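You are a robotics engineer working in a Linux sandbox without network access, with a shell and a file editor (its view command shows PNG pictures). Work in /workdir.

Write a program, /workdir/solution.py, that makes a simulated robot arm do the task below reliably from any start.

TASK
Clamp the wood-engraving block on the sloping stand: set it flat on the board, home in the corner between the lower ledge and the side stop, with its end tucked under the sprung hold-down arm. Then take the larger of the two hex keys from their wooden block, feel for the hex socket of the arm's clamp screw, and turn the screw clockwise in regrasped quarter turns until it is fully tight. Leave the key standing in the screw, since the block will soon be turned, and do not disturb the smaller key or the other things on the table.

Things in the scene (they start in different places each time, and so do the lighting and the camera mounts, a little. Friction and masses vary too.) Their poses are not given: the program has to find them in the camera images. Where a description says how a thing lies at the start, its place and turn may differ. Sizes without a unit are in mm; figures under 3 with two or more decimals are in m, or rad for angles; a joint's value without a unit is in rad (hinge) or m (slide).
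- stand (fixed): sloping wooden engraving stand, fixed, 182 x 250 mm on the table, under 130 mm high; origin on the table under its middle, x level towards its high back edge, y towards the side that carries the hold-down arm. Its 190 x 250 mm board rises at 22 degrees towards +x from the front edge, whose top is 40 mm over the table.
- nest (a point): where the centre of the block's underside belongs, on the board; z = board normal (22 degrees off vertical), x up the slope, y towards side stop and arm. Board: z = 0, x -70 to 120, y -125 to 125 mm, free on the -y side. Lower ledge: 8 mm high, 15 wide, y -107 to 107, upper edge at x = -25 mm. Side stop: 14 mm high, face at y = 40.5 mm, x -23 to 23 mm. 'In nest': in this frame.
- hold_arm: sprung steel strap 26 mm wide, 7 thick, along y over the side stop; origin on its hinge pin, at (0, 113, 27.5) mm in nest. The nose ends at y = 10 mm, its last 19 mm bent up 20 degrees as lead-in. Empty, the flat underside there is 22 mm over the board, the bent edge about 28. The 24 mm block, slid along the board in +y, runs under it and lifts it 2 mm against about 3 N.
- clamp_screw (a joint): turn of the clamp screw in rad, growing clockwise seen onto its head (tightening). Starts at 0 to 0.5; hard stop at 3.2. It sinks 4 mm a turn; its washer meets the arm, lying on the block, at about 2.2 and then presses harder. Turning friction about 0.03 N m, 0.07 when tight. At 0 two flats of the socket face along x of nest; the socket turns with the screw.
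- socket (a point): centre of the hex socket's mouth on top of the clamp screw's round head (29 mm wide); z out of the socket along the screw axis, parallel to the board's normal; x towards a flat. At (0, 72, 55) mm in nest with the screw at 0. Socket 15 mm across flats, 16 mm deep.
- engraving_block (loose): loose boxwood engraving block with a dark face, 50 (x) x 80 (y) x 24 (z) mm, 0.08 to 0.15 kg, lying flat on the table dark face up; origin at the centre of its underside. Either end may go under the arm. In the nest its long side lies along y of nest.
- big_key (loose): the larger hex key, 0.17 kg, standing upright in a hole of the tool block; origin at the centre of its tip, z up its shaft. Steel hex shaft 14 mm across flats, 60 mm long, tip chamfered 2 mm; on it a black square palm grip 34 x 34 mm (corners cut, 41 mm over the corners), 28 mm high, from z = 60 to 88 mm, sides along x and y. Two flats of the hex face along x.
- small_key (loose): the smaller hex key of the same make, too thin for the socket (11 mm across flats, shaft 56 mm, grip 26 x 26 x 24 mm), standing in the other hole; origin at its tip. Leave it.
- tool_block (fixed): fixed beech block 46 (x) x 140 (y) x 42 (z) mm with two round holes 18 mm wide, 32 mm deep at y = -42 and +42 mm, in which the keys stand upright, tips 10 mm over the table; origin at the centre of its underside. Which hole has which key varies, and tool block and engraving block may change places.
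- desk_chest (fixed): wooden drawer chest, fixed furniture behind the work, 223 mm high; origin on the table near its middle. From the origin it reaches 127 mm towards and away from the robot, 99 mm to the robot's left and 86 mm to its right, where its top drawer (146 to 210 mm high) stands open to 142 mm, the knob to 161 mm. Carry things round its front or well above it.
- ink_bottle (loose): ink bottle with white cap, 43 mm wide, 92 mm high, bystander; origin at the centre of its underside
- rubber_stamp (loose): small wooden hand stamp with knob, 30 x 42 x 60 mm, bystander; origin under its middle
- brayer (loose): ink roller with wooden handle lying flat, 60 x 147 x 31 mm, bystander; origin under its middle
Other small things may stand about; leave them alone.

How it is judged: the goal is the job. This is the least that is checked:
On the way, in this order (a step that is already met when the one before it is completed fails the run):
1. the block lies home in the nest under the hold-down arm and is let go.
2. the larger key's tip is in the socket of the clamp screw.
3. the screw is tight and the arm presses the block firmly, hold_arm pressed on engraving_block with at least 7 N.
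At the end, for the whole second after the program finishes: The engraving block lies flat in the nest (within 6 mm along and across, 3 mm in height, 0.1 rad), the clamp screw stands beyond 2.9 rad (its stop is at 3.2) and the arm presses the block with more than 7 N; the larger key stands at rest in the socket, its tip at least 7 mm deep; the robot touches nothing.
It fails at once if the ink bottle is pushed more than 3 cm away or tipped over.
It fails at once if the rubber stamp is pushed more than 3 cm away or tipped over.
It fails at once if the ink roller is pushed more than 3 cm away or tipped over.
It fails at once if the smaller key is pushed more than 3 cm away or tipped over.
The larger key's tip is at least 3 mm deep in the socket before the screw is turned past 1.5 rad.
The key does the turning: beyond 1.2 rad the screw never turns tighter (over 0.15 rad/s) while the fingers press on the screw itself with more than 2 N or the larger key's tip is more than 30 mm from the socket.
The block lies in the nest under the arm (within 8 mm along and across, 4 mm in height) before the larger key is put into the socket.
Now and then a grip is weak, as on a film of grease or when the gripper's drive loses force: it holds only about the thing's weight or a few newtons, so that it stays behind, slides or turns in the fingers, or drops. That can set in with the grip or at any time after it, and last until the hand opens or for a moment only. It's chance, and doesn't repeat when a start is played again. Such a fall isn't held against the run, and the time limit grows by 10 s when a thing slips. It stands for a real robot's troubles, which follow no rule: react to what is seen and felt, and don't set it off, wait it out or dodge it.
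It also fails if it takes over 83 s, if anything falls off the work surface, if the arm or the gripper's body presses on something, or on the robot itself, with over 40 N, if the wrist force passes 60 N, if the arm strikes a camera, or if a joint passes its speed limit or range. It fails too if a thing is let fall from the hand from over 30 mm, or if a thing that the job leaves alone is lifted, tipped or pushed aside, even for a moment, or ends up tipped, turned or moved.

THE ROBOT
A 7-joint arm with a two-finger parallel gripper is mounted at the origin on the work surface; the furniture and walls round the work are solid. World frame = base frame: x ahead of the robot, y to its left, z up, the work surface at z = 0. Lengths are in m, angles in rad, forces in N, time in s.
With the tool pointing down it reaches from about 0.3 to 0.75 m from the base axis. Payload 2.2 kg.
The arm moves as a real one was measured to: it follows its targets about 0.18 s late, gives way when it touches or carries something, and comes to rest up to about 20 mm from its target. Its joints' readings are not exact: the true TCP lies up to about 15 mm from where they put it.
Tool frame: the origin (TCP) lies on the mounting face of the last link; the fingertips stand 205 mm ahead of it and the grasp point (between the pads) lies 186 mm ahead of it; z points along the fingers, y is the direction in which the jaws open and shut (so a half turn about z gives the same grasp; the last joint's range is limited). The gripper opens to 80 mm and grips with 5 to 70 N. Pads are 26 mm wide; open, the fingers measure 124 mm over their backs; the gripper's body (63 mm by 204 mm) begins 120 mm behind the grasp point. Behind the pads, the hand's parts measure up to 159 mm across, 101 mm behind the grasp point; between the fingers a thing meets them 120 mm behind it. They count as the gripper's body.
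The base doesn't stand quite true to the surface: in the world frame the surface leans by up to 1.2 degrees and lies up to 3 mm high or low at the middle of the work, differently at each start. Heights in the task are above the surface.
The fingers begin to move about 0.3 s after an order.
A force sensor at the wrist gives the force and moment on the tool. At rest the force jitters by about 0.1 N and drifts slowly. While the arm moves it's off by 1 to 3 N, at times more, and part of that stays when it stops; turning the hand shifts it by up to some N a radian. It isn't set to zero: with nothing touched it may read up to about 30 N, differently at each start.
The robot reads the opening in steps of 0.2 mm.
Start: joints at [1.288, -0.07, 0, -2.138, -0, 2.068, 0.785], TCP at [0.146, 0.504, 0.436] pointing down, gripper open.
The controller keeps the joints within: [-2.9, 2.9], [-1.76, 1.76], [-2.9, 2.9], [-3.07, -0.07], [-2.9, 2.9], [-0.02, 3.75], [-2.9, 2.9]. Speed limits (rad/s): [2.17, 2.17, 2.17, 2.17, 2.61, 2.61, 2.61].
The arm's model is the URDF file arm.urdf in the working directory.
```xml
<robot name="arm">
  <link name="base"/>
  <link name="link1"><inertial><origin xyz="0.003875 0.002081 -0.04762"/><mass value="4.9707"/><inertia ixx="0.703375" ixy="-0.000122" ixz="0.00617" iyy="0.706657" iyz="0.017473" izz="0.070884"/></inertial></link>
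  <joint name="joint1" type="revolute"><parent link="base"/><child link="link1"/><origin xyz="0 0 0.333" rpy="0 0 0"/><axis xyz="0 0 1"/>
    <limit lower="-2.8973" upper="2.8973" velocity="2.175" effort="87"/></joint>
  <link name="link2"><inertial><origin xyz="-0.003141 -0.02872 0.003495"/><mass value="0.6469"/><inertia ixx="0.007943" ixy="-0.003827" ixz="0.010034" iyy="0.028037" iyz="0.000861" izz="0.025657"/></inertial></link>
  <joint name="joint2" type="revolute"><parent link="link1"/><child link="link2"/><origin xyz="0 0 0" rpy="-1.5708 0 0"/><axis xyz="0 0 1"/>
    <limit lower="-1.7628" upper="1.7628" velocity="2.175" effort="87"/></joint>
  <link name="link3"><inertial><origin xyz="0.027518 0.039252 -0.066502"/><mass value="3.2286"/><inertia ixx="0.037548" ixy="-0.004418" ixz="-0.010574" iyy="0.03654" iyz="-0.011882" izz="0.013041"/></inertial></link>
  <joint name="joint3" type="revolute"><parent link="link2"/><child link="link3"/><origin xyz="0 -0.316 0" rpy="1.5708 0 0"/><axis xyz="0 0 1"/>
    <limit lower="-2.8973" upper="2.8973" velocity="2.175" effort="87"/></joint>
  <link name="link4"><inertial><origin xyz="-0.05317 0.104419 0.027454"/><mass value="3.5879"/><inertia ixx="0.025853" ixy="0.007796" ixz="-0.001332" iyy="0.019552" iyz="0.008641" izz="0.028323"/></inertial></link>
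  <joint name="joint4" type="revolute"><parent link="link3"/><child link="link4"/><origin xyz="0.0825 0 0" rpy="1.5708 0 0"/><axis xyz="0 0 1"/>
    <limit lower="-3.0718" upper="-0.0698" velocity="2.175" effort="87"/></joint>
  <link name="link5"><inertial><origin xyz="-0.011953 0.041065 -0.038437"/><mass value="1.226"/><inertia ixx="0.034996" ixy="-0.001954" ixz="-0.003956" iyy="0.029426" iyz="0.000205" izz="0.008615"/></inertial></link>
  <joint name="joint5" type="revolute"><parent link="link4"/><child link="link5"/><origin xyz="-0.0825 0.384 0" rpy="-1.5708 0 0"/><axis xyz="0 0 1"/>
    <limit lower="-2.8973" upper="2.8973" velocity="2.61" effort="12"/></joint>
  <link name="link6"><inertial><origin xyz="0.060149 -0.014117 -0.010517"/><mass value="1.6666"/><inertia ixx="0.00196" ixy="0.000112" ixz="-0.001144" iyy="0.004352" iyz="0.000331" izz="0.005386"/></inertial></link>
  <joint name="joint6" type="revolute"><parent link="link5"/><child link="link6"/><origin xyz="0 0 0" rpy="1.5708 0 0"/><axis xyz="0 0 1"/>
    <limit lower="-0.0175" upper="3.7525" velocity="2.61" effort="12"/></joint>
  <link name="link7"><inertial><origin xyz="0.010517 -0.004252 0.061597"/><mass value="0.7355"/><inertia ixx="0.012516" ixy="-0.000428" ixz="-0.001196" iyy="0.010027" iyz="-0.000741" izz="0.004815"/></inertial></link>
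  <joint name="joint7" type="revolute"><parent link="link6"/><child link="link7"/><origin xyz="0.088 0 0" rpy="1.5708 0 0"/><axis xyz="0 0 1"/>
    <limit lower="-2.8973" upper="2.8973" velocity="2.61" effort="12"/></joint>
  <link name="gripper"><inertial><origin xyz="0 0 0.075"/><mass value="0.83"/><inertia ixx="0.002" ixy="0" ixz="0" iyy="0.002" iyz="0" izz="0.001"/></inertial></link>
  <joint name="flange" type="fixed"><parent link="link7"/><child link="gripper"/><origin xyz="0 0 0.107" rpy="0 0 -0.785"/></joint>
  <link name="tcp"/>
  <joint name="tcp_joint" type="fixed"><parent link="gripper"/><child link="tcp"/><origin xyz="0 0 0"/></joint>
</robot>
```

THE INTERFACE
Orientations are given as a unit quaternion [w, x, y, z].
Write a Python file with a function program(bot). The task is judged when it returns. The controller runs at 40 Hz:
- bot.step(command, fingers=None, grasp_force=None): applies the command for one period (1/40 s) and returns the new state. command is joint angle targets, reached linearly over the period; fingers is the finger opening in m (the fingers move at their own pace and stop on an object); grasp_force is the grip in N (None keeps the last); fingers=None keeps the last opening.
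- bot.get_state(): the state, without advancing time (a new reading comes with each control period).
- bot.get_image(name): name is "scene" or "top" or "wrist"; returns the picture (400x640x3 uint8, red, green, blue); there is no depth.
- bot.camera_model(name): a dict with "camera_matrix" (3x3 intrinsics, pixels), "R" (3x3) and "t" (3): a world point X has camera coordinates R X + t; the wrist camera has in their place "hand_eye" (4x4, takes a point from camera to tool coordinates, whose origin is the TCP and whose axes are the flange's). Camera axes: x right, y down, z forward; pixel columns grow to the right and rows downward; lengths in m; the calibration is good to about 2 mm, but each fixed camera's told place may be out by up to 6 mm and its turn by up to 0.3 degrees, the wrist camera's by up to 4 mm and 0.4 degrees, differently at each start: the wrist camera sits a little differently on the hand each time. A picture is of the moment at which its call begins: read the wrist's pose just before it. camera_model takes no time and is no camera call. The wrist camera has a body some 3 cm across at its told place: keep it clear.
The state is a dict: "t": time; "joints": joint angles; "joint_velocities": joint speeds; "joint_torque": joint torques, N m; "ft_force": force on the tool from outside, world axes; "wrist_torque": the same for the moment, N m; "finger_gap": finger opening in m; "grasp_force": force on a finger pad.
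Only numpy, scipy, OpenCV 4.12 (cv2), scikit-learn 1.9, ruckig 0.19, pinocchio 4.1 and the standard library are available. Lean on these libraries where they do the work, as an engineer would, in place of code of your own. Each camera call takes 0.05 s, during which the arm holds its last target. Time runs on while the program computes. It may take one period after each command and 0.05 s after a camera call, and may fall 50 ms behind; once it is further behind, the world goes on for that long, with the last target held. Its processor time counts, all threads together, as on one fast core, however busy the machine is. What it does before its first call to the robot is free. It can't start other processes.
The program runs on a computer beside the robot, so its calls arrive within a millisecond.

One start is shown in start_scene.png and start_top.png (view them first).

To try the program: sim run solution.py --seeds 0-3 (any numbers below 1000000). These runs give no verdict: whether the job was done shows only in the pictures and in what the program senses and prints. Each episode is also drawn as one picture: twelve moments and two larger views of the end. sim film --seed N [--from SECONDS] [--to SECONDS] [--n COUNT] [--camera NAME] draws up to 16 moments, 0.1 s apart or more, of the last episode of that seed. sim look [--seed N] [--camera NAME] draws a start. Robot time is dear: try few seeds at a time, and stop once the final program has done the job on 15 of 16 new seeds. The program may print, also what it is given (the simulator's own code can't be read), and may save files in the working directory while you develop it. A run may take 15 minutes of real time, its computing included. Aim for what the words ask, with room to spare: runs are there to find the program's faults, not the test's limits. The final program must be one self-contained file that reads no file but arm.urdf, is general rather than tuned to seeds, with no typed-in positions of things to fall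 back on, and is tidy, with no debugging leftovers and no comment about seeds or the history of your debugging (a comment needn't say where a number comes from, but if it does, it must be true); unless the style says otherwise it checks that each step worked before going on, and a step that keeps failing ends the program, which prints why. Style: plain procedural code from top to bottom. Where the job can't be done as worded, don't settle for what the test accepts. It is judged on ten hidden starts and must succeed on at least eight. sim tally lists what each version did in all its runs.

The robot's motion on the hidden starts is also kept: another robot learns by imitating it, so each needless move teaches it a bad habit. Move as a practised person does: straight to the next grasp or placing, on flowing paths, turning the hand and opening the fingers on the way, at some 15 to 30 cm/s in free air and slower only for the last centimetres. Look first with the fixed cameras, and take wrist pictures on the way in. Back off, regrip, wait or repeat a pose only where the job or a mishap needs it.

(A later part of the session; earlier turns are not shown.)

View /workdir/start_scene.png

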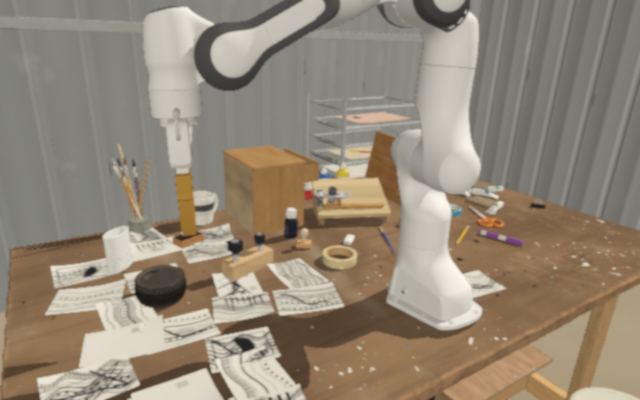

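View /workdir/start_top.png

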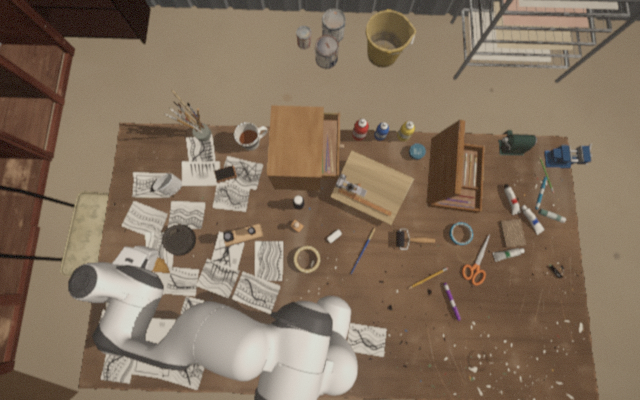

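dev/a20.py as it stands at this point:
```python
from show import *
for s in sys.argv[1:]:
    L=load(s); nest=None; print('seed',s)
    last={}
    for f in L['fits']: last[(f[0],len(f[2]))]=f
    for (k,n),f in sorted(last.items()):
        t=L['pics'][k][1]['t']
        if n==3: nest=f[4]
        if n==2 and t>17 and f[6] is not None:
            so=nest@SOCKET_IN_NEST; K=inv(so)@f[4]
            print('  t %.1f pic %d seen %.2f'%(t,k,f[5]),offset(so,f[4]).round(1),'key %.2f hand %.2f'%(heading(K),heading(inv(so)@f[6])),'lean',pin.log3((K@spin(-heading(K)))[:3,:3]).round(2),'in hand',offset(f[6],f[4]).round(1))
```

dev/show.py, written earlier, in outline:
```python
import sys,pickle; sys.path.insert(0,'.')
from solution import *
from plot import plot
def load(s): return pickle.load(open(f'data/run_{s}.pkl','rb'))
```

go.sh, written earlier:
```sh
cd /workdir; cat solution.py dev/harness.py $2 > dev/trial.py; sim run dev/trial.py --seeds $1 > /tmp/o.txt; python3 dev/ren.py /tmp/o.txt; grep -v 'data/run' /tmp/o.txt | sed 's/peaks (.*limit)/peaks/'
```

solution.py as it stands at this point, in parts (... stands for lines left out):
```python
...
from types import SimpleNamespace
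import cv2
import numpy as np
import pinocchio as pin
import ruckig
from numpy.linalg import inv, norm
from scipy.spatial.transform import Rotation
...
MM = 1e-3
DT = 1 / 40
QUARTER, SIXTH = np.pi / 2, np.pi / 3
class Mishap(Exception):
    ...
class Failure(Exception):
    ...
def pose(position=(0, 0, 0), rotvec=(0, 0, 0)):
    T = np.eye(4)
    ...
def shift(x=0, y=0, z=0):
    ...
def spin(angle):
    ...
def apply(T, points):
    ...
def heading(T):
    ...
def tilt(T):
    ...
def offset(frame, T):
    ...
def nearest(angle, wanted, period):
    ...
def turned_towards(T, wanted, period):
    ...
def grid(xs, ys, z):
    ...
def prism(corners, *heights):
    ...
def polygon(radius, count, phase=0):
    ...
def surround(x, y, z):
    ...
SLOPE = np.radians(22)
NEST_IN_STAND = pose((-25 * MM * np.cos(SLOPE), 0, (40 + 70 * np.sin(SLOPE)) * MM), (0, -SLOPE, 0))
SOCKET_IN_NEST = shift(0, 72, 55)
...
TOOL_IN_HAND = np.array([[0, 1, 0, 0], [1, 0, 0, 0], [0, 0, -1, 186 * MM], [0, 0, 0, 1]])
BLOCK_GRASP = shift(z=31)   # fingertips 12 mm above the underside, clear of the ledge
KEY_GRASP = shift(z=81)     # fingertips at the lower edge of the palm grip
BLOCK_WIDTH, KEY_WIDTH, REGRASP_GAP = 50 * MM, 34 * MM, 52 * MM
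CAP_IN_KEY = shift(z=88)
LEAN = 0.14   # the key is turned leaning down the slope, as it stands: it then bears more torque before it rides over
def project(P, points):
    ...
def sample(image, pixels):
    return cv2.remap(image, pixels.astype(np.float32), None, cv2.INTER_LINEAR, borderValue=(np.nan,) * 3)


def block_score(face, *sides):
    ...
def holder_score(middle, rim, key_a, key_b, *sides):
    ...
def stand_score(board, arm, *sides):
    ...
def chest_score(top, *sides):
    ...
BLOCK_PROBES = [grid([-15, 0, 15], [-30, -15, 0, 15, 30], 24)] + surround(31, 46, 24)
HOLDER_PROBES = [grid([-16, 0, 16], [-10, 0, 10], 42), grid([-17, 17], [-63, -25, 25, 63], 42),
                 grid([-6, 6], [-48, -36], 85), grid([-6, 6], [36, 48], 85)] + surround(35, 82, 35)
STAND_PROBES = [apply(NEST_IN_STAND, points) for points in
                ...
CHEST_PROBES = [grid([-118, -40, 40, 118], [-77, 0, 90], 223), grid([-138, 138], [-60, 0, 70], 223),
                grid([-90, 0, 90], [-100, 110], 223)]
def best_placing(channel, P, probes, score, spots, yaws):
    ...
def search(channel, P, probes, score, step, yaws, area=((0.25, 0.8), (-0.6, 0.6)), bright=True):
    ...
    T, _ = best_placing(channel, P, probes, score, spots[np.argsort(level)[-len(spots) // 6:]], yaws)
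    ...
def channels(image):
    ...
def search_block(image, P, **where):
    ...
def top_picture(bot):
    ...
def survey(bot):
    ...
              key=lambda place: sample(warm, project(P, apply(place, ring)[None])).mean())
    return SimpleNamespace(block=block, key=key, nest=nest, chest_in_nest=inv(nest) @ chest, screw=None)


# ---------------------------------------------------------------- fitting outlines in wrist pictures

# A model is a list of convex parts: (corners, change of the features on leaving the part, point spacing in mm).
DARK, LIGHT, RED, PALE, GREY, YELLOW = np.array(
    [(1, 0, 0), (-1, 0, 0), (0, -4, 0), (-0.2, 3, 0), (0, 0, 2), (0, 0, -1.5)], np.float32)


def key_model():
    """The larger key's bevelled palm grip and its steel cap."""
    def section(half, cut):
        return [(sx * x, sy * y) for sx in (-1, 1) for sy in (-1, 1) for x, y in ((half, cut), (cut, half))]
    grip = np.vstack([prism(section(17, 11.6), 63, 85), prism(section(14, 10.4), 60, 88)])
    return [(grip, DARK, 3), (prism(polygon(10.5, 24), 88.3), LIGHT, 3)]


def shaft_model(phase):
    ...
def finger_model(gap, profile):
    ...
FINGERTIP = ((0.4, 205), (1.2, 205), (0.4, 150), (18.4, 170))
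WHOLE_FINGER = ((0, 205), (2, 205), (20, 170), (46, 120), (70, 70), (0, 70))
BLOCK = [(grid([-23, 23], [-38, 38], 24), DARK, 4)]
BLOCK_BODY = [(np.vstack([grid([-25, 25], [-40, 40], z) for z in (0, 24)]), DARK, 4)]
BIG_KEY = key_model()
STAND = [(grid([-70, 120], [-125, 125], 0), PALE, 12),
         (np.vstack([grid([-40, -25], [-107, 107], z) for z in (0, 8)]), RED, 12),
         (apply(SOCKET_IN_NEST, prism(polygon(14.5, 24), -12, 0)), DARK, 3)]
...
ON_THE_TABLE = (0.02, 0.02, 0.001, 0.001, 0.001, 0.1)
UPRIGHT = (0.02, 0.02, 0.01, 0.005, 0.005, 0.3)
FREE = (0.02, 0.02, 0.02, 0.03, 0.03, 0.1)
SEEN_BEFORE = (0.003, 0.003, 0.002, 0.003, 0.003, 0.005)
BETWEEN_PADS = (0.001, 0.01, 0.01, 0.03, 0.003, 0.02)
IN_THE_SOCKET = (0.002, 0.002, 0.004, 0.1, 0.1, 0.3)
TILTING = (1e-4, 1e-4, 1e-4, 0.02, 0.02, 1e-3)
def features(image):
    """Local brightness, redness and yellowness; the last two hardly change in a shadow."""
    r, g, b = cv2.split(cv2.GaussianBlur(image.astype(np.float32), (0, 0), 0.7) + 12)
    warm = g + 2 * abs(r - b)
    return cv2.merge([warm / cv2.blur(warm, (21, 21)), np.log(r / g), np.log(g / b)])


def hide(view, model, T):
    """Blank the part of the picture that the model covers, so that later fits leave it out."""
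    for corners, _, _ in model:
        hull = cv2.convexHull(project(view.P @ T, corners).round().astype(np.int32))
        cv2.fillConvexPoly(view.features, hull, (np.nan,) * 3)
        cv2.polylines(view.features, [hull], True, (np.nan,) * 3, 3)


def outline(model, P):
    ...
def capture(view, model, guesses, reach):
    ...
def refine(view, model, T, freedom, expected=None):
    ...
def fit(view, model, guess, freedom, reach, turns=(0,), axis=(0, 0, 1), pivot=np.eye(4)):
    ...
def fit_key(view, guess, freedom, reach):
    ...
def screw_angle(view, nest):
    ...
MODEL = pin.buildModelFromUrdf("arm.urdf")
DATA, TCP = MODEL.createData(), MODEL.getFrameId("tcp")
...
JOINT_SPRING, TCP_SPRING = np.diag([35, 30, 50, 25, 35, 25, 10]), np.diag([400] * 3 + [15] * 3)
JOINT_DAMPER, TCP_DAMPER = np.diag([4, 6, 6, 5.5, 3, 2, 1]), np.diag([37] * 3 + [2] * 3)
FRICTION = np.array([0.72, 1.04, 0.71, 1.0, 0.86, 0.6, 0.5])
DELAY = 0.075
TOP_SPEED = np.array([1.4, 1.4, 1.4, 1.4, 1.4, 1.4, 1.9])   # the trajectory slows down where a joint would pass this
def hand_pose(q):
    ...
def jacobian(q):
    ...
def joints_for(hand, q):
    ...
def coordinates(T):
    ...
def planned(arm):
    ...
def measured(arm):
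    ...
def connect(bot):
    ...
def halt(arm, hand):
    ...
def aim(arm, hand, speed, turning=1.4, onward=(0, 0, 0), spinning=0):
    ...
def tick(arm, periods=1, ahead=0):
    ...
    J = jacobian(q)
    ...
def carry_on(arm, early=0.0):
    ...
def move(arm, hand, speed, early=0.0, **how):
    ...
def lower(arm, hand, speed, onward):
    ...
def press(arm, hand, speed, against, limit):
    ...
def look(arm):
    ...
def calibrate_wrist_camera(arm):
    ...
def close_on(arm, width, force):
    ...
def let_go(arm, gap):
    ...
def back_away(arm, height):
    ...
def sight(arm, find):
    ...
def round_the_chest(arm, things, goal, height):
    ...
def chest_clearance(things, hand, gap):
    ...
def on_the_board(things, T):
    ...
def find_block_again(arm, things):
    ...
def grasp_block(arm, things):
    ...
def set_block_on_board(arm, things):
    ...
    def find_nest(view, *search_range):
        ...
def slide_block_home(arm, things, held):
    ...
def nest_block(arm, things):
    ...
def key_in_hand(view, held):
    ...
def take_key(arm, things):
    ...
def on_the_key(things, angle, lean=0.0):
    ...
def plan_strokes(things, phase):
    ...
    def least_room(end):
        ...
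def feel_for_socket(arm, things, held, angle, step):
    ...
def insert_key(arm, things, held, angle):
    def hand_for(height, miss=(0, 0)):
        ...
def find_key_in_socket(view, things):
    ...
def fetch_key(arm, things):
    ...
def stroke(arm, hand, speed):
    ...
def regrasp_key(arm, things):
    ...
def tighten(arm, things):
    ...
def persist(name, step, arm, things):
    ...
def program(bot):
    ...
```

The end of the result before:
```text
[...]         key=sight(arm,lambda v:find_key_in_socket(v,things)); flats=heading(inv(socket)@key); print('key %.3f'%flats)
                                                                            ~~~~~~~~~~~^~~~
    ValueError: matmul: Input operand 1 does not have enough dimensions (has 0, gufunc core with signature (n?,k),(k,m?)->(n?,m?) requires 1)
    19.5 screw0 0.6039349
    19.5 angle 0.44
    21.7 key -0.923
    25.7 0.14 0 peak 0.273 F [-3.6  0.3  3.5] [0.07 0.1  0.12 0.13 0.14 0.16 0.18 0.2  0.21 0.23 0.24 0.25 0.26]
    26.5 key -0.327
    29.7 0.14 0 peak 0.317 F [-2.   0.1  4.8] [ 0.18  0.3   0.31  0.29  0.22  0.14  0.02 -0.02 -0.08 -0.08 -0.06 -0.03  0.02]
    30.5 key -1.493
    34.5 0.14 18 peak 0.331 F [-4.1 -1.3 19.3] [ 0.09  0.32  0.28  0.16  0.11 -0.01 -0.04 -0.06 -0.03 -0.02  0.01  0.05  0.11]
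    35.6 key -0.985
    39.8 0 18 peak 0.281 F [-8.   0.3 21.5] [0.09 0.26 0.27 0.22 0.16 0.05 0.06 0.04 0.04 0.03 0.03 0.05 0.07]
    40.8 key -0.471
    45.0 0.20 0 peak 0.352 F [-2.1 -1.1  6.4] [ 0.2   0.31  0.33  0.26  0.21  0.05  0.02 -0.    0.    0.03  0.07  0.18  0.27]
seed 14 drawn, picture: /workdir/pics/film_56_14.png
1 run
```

```bash
cd /workdir && python3 dev/a20.py 14;  python3 dev/show.py 14 9 50
```

View /workdir/pics/t.png

```text
seed 14
  t 17.0 pic 10 seen 0.33 [-41.5  36.8  53.9] key 0.47 hand 0.47 lean [ 0.14  0.1  -0.  ] in hand [  0.6  10.1 -80.9]
  t 17.6 pic 11 seen 0.55 [-0.7  1.7 21.2] key 0.45 hand 0.45 lean [ 0.  0. -0.] in hand [  0.5   0.4 -80.6]
  t 19.4 pic 12 seen 0.54 [  0.3   0.9 -17.9] key 0.45 hand 0.44 lean [-0. -0. -0.] in hand [  0.5   0.2 -81. ]
  t 21.6 pic 13 seen 0.76 [  0.7   1.1 -18.8] key -0.92 hand -1.13 lean [-0.   -0.12  0.  ] in hand [  1.5   1.1 -81. ]
  t 26.4 pic 14 seen 0.52 [ -0.3   1.1 -16.7] key -0.33 hand -0.71 lean [-0.05 -0.1  -0.  ] in hand [  0.3  -2.5 -79.2]
  t 30.5 pic 15 seen 0.80 [  0.9   2.5 -18.1] key -1.49 hand -1.68 lean [-0.03 -0.11  0.  ] in hand [  0.6  -0.4 -82.9]
  t 35.5 pic 16 seen 0.71 [  1.    2.8 -18.2] key -0.99 hand -1.27 lean [-0.02 -0.12  0.  ] in hand [ -0.7  -0.7 -82. ]
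  t 40.8 pic 17 seen 0.62 [  1.    0.7 -18.6] key -0.47 hand -0.77 lean [-0.02 -0.12  0.  ] in hand [  2.3   0.7 -81. ]
  t 45.7 pic 18 seen 0.33 [  0.8   0.8 -16.6] key 0.04 hand -0.26 lean [-0.04 -0.11 -0.  ] in hand [ -2.2  -1.5 -80.8]
  t 45.8 pic 19 seen 0.34 [  0.7   0.8 -16.9] key 0.04 hand -0.26 lean [-0.06 -0.11 -0.  ] in hand [ -2.3  -1.6 -81.1]
  t 45.9 pic 20 seen 0.29 [  0.3   0.7 -15.2] key -0.08 hand -0.26 lean [-0.06 -0.12 -0.  ] in hand [ -2.3  -1.6 -79.3]
```

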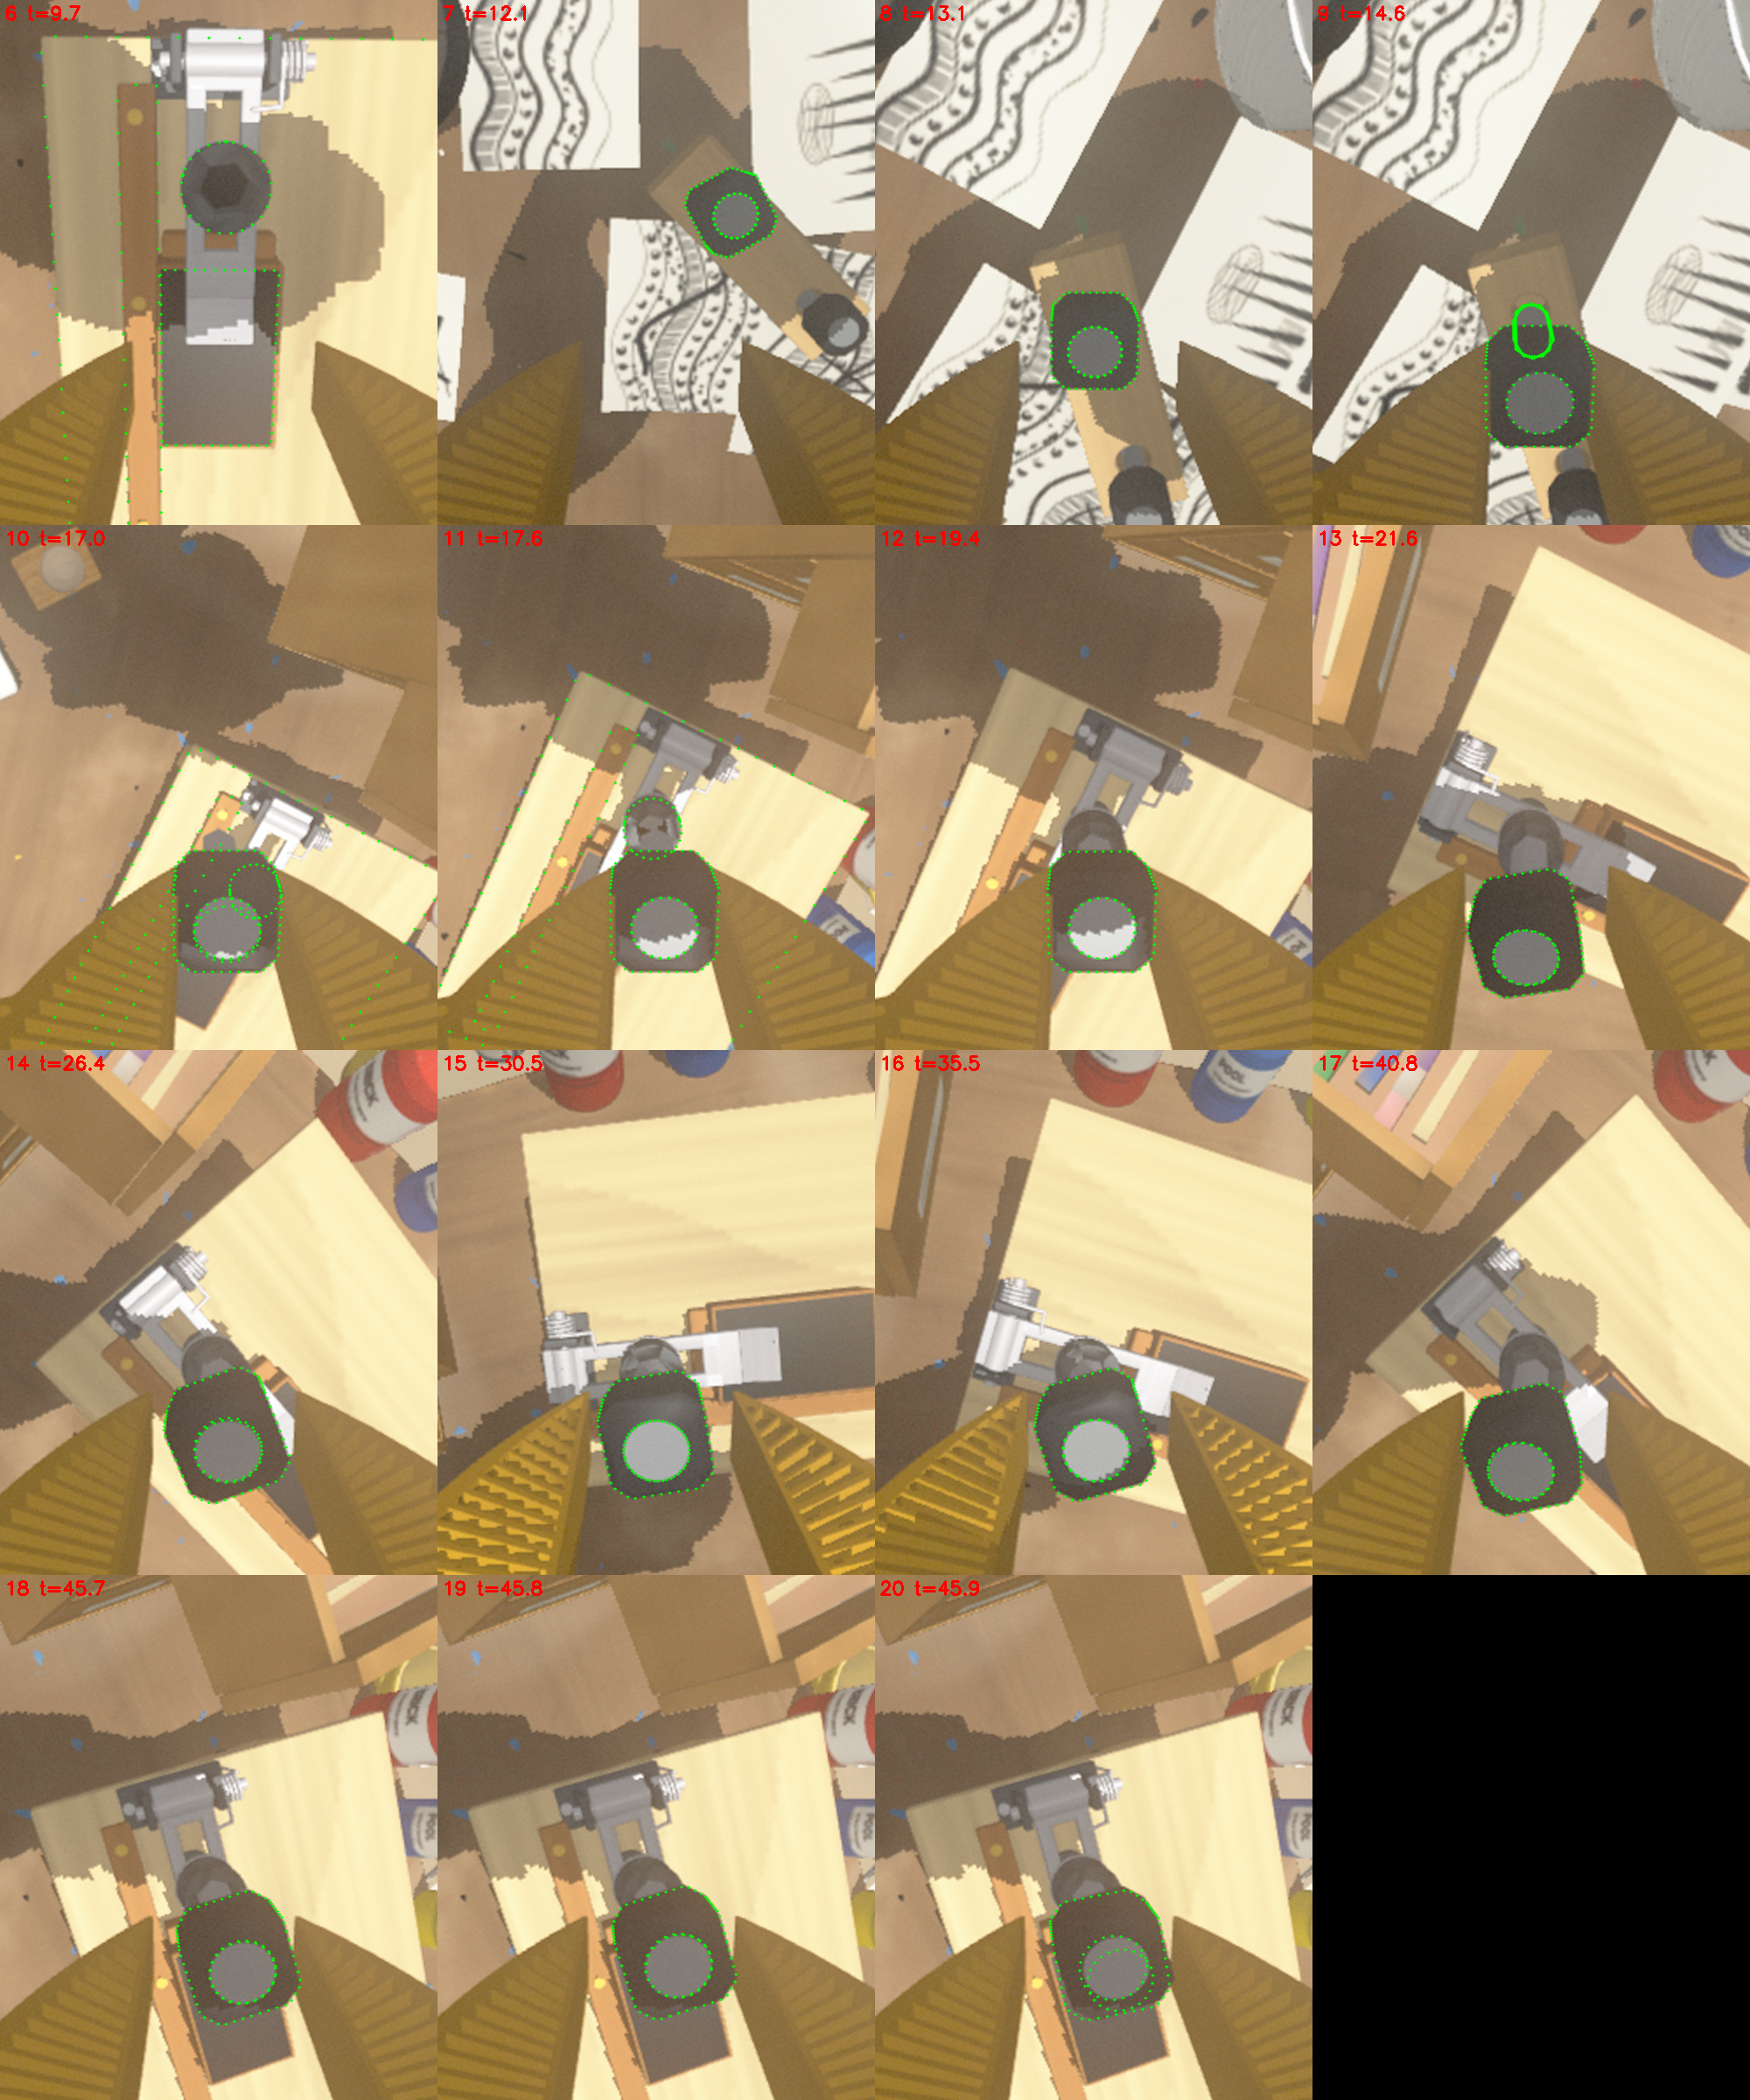

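```bash
cd /workdir && cat > dev/a21.py <<'E'
from show import *
ims=[]
for s in (3,11,12,13,14):
    L=load(s); f=[f for f in L['fits'] if f[0]==6 and len(f[2])==3][-1]; img=L['pics'][6][2]; nest=f[4]
    view=SimpleNamespace(features=features(img),P=f[1]); a=screw_angle(view,nest)
    x,y=np.meshgrid(np.arange(-18,18,.1),-np.arange(-18,18,.1)); p=sample(img.astype(np.float32),project(f[1],apply(nest@SOCKET_IN_NEST,np.stack([x,y,0*x],-1)*MM)))
    p=(255*(p/np.percentile(p[90:270,90:270],99)).clip(0,1)).astype(np.uint8)
    for u in polygon(8.66,6,-a+SIXTH/2): cv2.circle(p,(int(180+u[0]*10),int(180-u[1]*10)),2,(0,255,0),-1)
    cv2.putText(p,'%d %.2f'%(s,a),(5,22),0,.7,(255,0,0),2); ims.append(p)
L=load(14); r=[]
for i in (14,18,20):
    im=overlay(L,i,5); c=project(L['fits'][-1][1] if 0 else [f for f in L['fits'] if f[0]==i][-1][1],apply([f for f in L['fits'] if f[0]==i][-1][4],[0,0,.075]))*5
    r.append(im[int(c[1])-300:int(c[1])+300,int(c[0])-300:int(c[0])+300])
cv2.imwrite('pics/t.png',np.vstack([np.hstack(ims),np.hstack(r)])[...,::-1])
E
python3 dev/a21.py
```

View /workdir/pics/t.png

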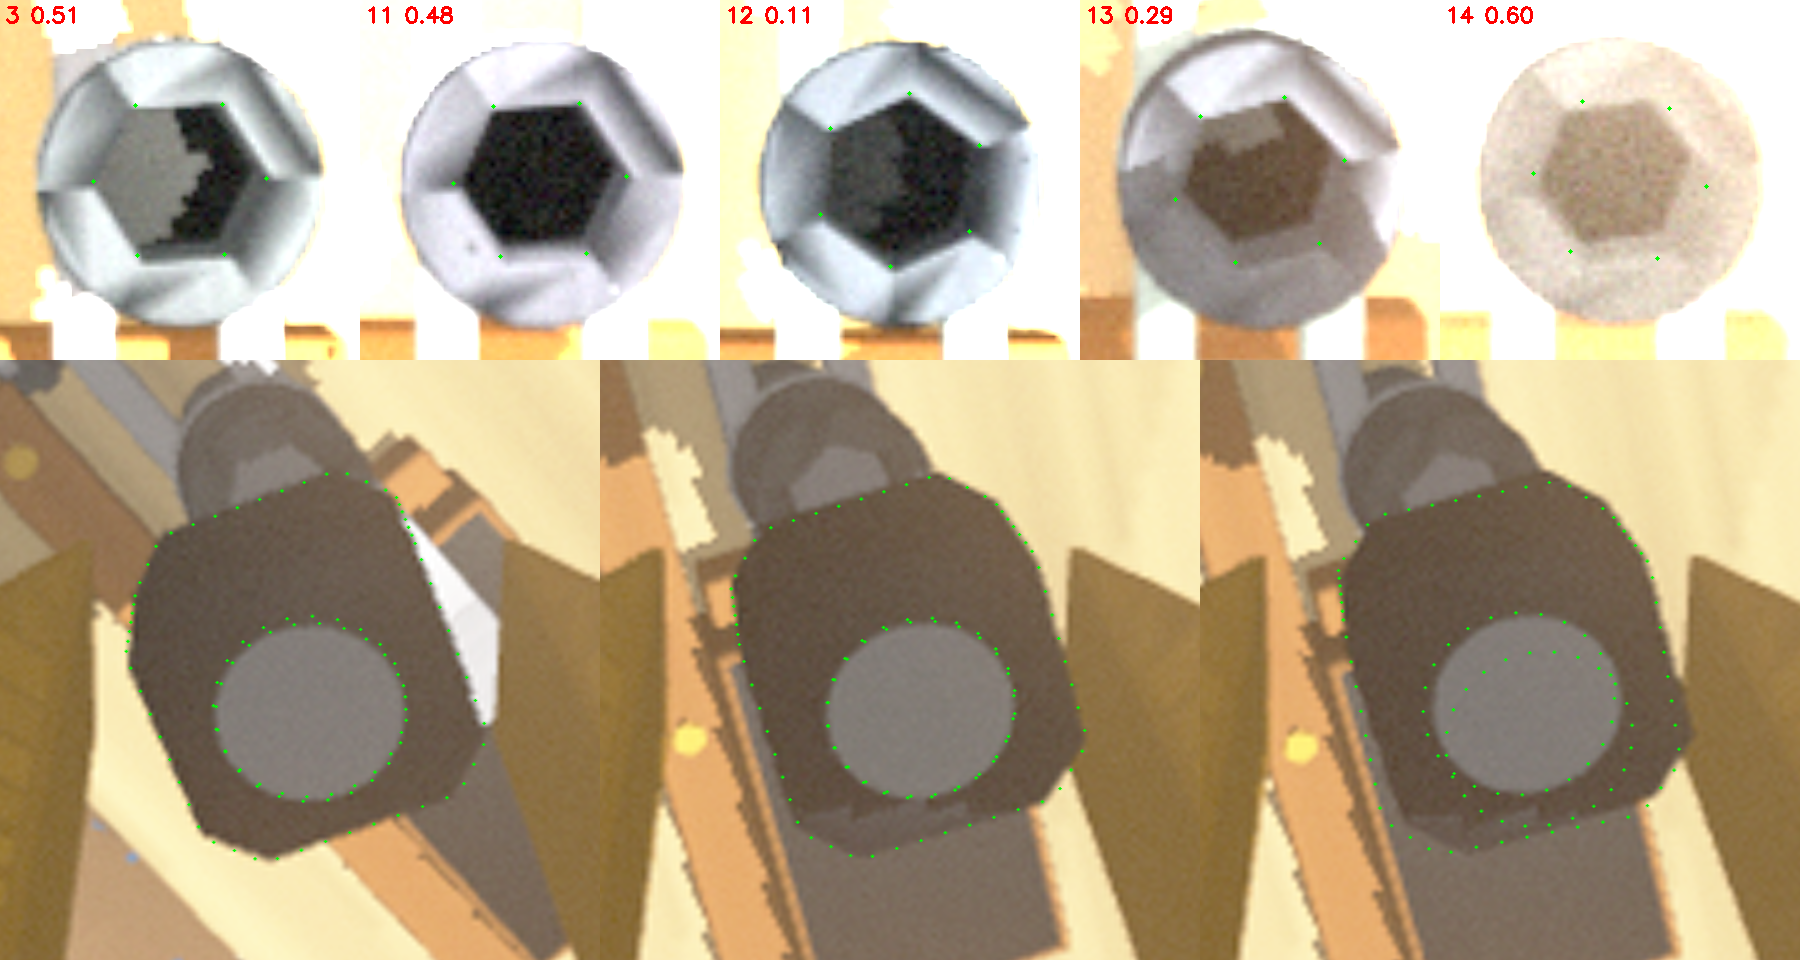

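```bash
cd /workdir && python3 - <<'E'
s=open('solution.py').read()
s=s.replace('''DARK, LIGHT, RED, PALE, GREY, YELLOW = np.array(
    [(1, 0, 0), (-1, 0, 0), (0, -4, 0), (-0.2, 3, 0), (0, 0, 2), (0, 0, -1.5)], np.float32)''','''BLACK, LIGHT, DARK, RED, PALE, GREY, YELLOW = np.array(
    [(1, 0, 0, 0), (-1, 0, 0, 0), (0, 1, 0, 0), (0, 0, -4, 0), (0, -0.2, 3, 0), (0, 0, 0, 2), (0, 0, 0, -1.5)], np.float32)''')
s=s.replace("[(grip, DARK, 3)","[(grip, BLACK, 3)")
s=s.replace("(np.nan,) * 3","(np.nan,) * 4")
s=s.replace('''    """Local brightness, redness and yellowness; the last two hardly change in a shadow."""''','''    """Local brightness, the same with colour counted as bright, and redness and yellowness, which shadows spare."""''')
s=s.replace("cv2.merge([warm / cv2.blur(warm, (21, 21)),","cv2.merge([g / cv2.blur(g, (21, 21)), warm / cv2.blur(warm, (21, 21)),")
open('solution.py','w').write(s)
E
cat > dev/a22.py <<'E'
from show import *
for s in (3,11,12,13,14):
    L=load(s); f=[f for f in L['fits'] if f[0]==6 and len(f[2])==3][-1]; img=L['pics'][6][2]; nest=f[4]
    print('seed',s,'screw %.2f'%screw_angle(SimpleNamespace(features=features(img),P=f[1]),nest))
    last={}
    for f in L['fits']:
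        if f[0]>6 and (len(f[2])==2): last[f[0]]=f
    for k,f in last.items():
        view=SimpleNamespace(features=features(L['pics'][k][2]),P=f[1]); hide(view,finger_model(L['pics'][k][1]['finger_gap'],WHOLE_FINGER),f[6]@TOOL_IN_HAND)
        K,seen=fit_key(view,f[4]@shift(2,-2),IN_THE_SOCKET,24)
        print('  %d %.2f->%.2f %.2f'%(k,f[5],seen,heading(inv(f[4])@K)),end='')
    print()
E
python3 dev/a22.py
```

```text
seed 3 screw 0.51
  7 0.88->0.85 0.01  8 0.73->0.93 0.01  9 0.82->0.71 0.01  10 0.78->0.71 0.00  11 0.69->0.64 0.07  18 0.63->0.81 -0.01
seed 11 screw 0.46
  7 0.53->0.58 0.01  8 0.90->0.91 0.00  9 0.92->0.88 0.01  10 0.86->0.89 0.01  11 0.94->0.95 0.01  12 0.89->0.89 0.00  13 0.78->0.78 -0.00  14 0.87->0.88 -0.00  15 0.87->0.87 0.00  16 0.88->0.93 0.00  17 0.91->0.92 0.00
seed 12 screw 0.11
  7 0.90->0.94 0.02  8 0.92->0.94 0.01  9 0.89->0.84 0.01  13 0.91->0.89 0.00  14 0.88->0.87 0.00  15 0.90->0.89 -0.00
seed 13 screw 0.28
  7 0.93->0.90 -0.01  8 0.90->0.94 0.01  9 0.94->0.93 0.01  13 0.83->0.83 0.01  14 0.84->0.85 -0.00  15 0.72->0.86 0.00  16 0.67->0.83 0.00  17 0.65->0.80 0.00
seed 14 screw 0.43
  7 0.80->0.77 0.00  8 0.77->0.80 0.01  9 0.70->0.91 0.01  10 0.33->0.69 0.05  11 0.55->0.85 0.02  12 0.54->0.84 0.01  13 0.76->0.89 0.00  14 0.52->0.81 0.01  15 0.80->0.80 -0.00  16 0.71->0.77 0.02  17 0.62->0.83 0.00  18 0.33->0.69 -0.00  19 0.34->0.73 0.00  20 0.29->0.72 0.12
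```

```bash
cd /workdir && sed -i 's/^PLAN=.*/PLAN=[(.2,0),(.2,0),(.2,0),(.26,0),(.2,10)]/' dev/x3.py && bash dev/go.sh 26 dev/x3.py; python3 - <<'E'
import sys; sys.path.insert(0,'dev')
from show import *
L=load(26); q=np.array([s[1]['joints'] for s in L['steps']]); print(q.min(0).round(2),q.max(0).round(2))
E
```

```text
seed 26: stopped at 38.98 s: joint 5 passed its speed limit (38.98 s, 0.16 s of it while the program computed)
  peaks: {'wrist_N': 31.56, 'joint_speed': 1.18}
  printed:
    19.5 screw0 0.33794248
    19.5 angle 0.71
    21.7 key -0.717
    25.8 0.20 0 peak 0.217 F [-2.2  2.1  6.3] [0.12 0.12 0.12 0.14 0.15 0.15 0.16 0.16 0.17 0.18 0.19 0.19 0.21]
    26.6 key -0.193
    30.8 0.20 0 peak 0.396 F [-1.1  2.6  9.5] [ 0.18  0.31  0.34  0.35  0.37  0.38  0.39  0.35  0.22  0.16  0.04 -0.   -0.03]
    31.6 key -0.052
    34.9 0.20 0 peak 0.306 F [-1.7  1.   8.3] [ 0.38  0.31  0.25  0.2   0.12 -0.   -0.07 -0.08 -0.06 -0.05  0.02  0.1   0.2 ]
    35.7 key -1.100
seed 26 drawn, picture: /workdir/pics/film_57_26.png
1 run
[-0.5  -0.63 -0.01 -3.04 -0.96  2.04 -1.88] [ 1.29  0.57  0.   -1.61  0.6   3.31  0.79]
```

```bash
cd /workdir && python3 dev/a20.py 26; python3 dev/show.py 26 17 40; python3 - <<'E'
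import sys; sys.path.insert(0,'dev')
from show import *
L=load(26)
for s in L['steps']:
    if s[1]['t']>19 and round(s[1]['t']*40)%20==0 or s[1]['t']>38.3: print('%.2f'%s[1]['t'],np.round(s[1]['joints'],2),np.round(s[0],2))
E
```

View /workdir/pics/film_57_26.png

```text
seed 26
  t 21.6 pic 16 seen 0.88 [ -0.4   1.3 -15.8] key -0.72 hand -0.86 lean [-0.01 -0.09  0.  ] in hand [  0.    0.8 -77.8]
  t 26.5 pic 17 seen 0.83 [ -0.2   3.2 -15.5] key -0.19 hand -0.51 lean [-0.03 -0.12 -0.  ] in hand [ -1.2  -2.3 -81.3]
  t 31.5 pic 18 seen 0.86 [ -0.2   3.1 -15.6] key -0.05 hand 0.01 lean [ 0.01 -0.11  0.  ] in hand [ -1.4  -1.2 -81.8]
  t 35.6 pic 19 seen 0.83 [  0.7   3.3 -14.3] key -1.10 hand -1.40 lean [-0.03 -0.13  0.  ] in hand [ -0.1  -2.4 -81.5]
19.01 [-0.26 -0.36  0.   -2.78  0.01  2.81 -1.54] [-0.26 -0.33  0.   -2.76  0.02  2.84 -1.56]
19.51 [-0.26 -0.33  0.   -2.78  0.01  2.85 -1.54] [-0.26 -0.33  0.   -2.77  0.02  2.84 -1.55]
20.01 [-0.26 -0.33  0.   -2.78  0.01  2.84 -1.27] [-0.26 -0.33  0.   -2.77  0.02  2.84 -0.98]
20.51 [-0.26 -0.33  0.   -2.78  0.01  2.84 -0.56] [-0.26 -0.33  0.   -2.77  0.02  2.84 -0.28]
21.01 [-0.26 -0.33  0.   -2.78  0.01  2.84  0.02] [-0.26 -0.33  0.01 -2.77  0.01  2.84  0.04]
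21.51 [-0.26 -0.33  0.   -2.78  0.01  2.84  0.03] [-0.26 -0.33  0.   -2.77  0.02  2.84  0.01]
22.01 [-0.26 -0.33  0.   -2.78  0.01  2.85 -0.02] [-0.26 -0.37 -0.   -2.82 -0.02  2.87 -0.23]
22.51 [-0.26 -0.35  0.   -2.84 -0.03  2.93 -0.78] [-0.27 -0.4   0.   -2.89 -0.08  2.97 -1.11]
23.01 [-0.26 -0.37  0.   -2.89 -0.09  3.01 -1.47] [-0.28 -0.4  -0.   -2.91 -0.11  3.02 -1.52]
23.51 [-0.26 -0.37  0.   -2.89 -0.1   3.01 -1.49] [-0.28 -0.39  0.   -2.92 -0.13  3.03 -1.46]
24.01 [-0.27 -0.38  0.   -2.98 -0.05  3.19 -1.42] [-0.3  -0.37  0.01 -3.   -0.1   3.25 -1.3 ]
24.51 [-0.27 -0.38  0.   -3.   -0.07  3.22 -1.13] [-0.28 -0.38  0.   -2.99 -0.07  3.21 -1.  ]
25.01 [-0.27 -0.38  0.   -3.   -0.07  3.22 -0.83] [-0.28 -0.38  0.   -2.99 -0.07  3.21 -0.7 ]
25.51 [-0.27 -0.38  0.   -3.   -0.07  3.22 -0.53] [-0.28 -0.38  0.   -2.99 -0.07  3.21 -0.4 ]
26.01 [-0.27 -0.38  0.   -3.   -0.07  3.22 -0.27] [-0.28 -0.38  0.   -2.99 -0.07  3.21 -0.28]
26.51 [-0.27 -0.38  0.   -3.   -0.07  3.22 -0.27] [-0.28 -0.38  0.   -2.99 -0.07  3.21 -0.28]
27.01 [-0.28 -0.38  0.   -2.99 -0.12  3.21 -0.38] [-0.3  -0.4   0.   -2.97 -0.18  3.14 -0.65]
27.51 [-0.29 -0.38  0.   -2.95 -0.22  3.12 -1.15] [-0.28 -0.39 -0.01 -2.92 -0.26  3.06 -1.48]
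28.01 [-0.28 -0.38  0.   -2.92 -0.26  3.05 -1.84] [-0.28 -0.39 -0.01 -2.9  -0.28  3.03 -1.89]
28.51 [-0.28 -0.38  0.   -2.92 -0.26  3.05 -1.87] [-0.29 -0.39 -0.   -2.93 -0.23  3.07 -1.9 ]
29.01 [-0.28 -0.38  0.   -2.99 -0.12  3.2  -1.87] [-0.26 -0.37 -0.01 -3.   -0.02  3.24 -1.84]
29.51 [-0.27 -0.38  0.   -3.   -0.06  3.21 -1.64] [-0.28 -0.38 -0.   -2.99 -0.07  3.21 -1.5 ]
30.01 [-0.27 -0.38  0.   -3.   -0.06  3.21 -1.34] [-0.28 -0.38 -0.   -2.99 -0.07  3.21 -1.2 ]
30.51 [-0.27 -0.38  0.   -3.   -0.06  3.21 -1.02] [-0.28 -0.38 -0.   -2.99 -0.07  3.21 -0.9 ]
31.01 [-0.26 -0.38  0.   -3.   -0.06  3.21 -0.79] [-0.28 -0.38 -0.   -2.99 -0.07  3.21 -0.8 ]
31.51 [-0.27 -0.38  0.   -3.   -0.06  3.21 -0.79] [-0.28 -0.38 -0.   -2.99 -0.07  3.21 -0.8 ]
32.01 [-0.26 -0.38  0.   -2.95 -0.04  3.11 -0.71] [-0.24 -0.37 -0.01 -2.88 -0.01  3.   -0.62]
32.51 [-0.26 -0.38  0.   -2.91 -0.02  3.03 -0.65] [-0.25 -0.37 -0.01 -2.91 -0.    3.05 -0.69]
33.01 [-0.26 -0.38  0.   -2.97 -0.03  3.16 -0.56] [-0.28 -0.37  0.   -3.   -0.07  3.25 -0.45]
33.51 [-0.27 -0.38  0.   -3.   -0.07  3.22 -0.27] [-0.28 -0.38 -0.   -2.99 -0.07  3.21 -0.13]
34.01 [-0.27 -0.38  0.   -3.   -0.07  3.22  0.05] [-0.28 -0.38 -0.   -2.99 -0.07  3.21  0.17]
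34.51 [-0.27 -0.38  0.   -3.   -0.07  3.22  0.34] [-0.28 -0.38 -0.   -2.99 -0.07  3.21  0.47]
35.01 [-0.27 -0.38  0.   -3.   -0.07  3.22  0.61] [-0.28 -0.38 -0.   -2.99 -0.07  3.21  0.65]
35.51 [-0.27 -0.38 -0.   -3.   -0.07  3.22  0.62] [-0.28 -0.38 -0.   -2.99 -0.07  3.21  0.62]
36.01 [-0.27 -0.38 -0.   -3.   -0.08  3.21  0.58] [-0.3  -0.4   0.01 -2.97 -0.14  3.16  0.41]
36.51 [-0.29 -0.38 -0.   -2.96 -0.23  3.14 -0.08] [-0.31 -0.4   0.01 -2.94 -0.28  3.08 -0.39]
37.01 [-0.29 -0.38 -0.   -2.92 -0.29  3.07 -0.84] [-0.29 -0.4   0.   -2.91 -0.32  3.03 -0.97]
37.51 [-0.29 -0.38 -0.   -2.92 -0.3   3.06 -0.93] [-0.29 -0.4   0.01 -2.92 -0.31  3.04 -0.93]
38.01 [-0.33 -0.38 -0.   -2.98 -0.35  3.2  -0.84] [-0.47 -0.32  0.01 -3.   -0.61  3.36 -0.61]
38.31 [-0.48 -0.35 -0.   -2.96 -0.9   3.3  -0.38] [-0.5  -0.35  0.01 -2.94 -0.96  3.31 -0.31]
38.33 [-0.48 -0.34 -0.   -2.96 -0.93  3.3  -0.35] [-0.47 -0.39 -0.   -2.99 -0.85  3.31 -0.42]
38.36 [-0.49 -0.34 -0.   -2.96 -0.95  3.3  -0.33] [-0.46 -0.39 -0.   -3.   -0.8   3.31 -0.47]
38.38 [-0.49 -0.34 -0.   -2.95 -0.96  3.3  -0.32] [-0.45 -0.4  -0.   -3.01 -0.74  3.31 -0.52]
38.41 [-0.49 -0.34 -0.   -2.95 -0.96  3.3  -0.32] [-0.45 -0.39 -0.   -3.01 -0.7   3.31 -0.55]
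38.43 [-0.49 -0.34 -0.   -2.96 -0.95  3.3  -0.34] [-0.44 -0.39 -0.   -3.02 -0.67  3.32 -0.58]
38.46 [-0.48 -0.34 -0.   -2.96 -0.92  3.3  -0.36] [-0.44 -0.39 -0.   -3.02 -0.64  3.32 -0.61]
38.48 [-0.48 -0.35 -0.   -2.97 -0.88  3.3  -0.39] [-0.43 -0.39 -0.   -3.02 -0.61  3.32 -0.63]
38.51 [-0.47 -0.35 -0.   -2.97 -0.84  3.3  -0.42] [-0.42 -0.39 -0.   -3.03 -0.57  3.32 -0.66]
38.53 [-0.46 -0.35 -0.   -2.98 -0.8   3.3  -0.45] [-0.41 -0.39 -0.   -3.03 -0.53  3.32 -0.69]
38.56 [-0.45 -0.35 -0.   -2.99 -0.76  3.3  -0.49] [-0.4  -0.39 -0.   -3.04 -0.5   3.32 -0.71]
38.58 [-0.45 -0.35 -0.   -2.99 -0.73  3.31 -0.52] [-0.39 -0.4  -0.   -3.04 -0.46  3.32 -0.74]
38.61 [-0.44 -0.36 -0.   -3.   -0.69  3.31 -0.55] [-0.38 -0.4  -0.   -3.04 -0.42  3.32 -0.77]
38.63 [-0.43 -0.36 -0.   -3.   -0.65  3.31 -0.58] [-0.37 -0.4  -0.   -3.04 -0.38  3.33 -0.8 ]
38.66 [-0.42 -0.36 -0.   -3.   -0.61  3.31 -0.61] [-0.36 -0.4  -0.   -3.04 -0.34  3.33 -0.83]
38.68 [-0.41 -0.36 -0.   -3.01 -0.58  3.31 -0.63] [-0.35 -0.39 -0.   -3.04 -0.3   3.33 -0.86]
38.71 [-0.4  -0.36 -0.   -3.01 -0.54  3.31 -0.66] [-0.33 -0.39 -0.   -3.04 -0.26  3.33 -0.9 ]
38.73 [-0.39 -0.36 -0.   -3.02 -0.5   3.31 -0.69] [-0.32 -0.39 -0.   -3.04 -0.21  3.33 -0.93]
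38.76 [-0.38 -0.36 -0.   -3.02 -0.46  3.31 -0.72] [-0.3  -0.39 -0.   -3.04 -0.15  3.33 -0.97]
38.78 [-0.37 -0.36 -0.   -3.02 -0.42  3.31 -0.75] [-0.28 -0.39 -0.   -3.04 -0.09  3.33 -1.02]
38.81 [-0.36 -0.37 -0.   -3.03 -0.38  3.31 -0.78] [-0.24 -0.38 -0.01 -3.04  0.    3.33 -1.08]
38.83 [-0.35 -0.37 -0.   -3.03 -0.34  3.31 -0.82] [-0.16 -0.36 -0.01 -3.04  0.19  3.34 -1.21]
38.86 [-0.34 -0.37 -0.   -3.03 -0.29  3.31 -0.85] [ 0.14 -0.31 -0.02 -3.02  0.82  3.35 -1.63]
38.88 [-0.32 -0.37 -0.   -3.03 -0.24  3.31 -0.89] [ 0.88 -0.02 -0.05 -2.65  2.42  3.4  -2.69]
38.91 [-0.3  -0.37 -0.   -3.03 -0.18  3.31 -0.94] [-0.6  -0.5  -0.05 -2.93  0.53  3.2  -1.87]
38.93 [-0.27 -0.37 -0.   -3.04 -0.12  3.31 -1.  ] [-0.16 -0.39  0.   -3.04  0.56  3.33 -1.54]
38.96 [-0.24 -0.36 -0.01 -3.03 -0.06  3.31 -1.07] [-0.09 -0.36  0.   -3.    0.59  3.33 -1.52]
```

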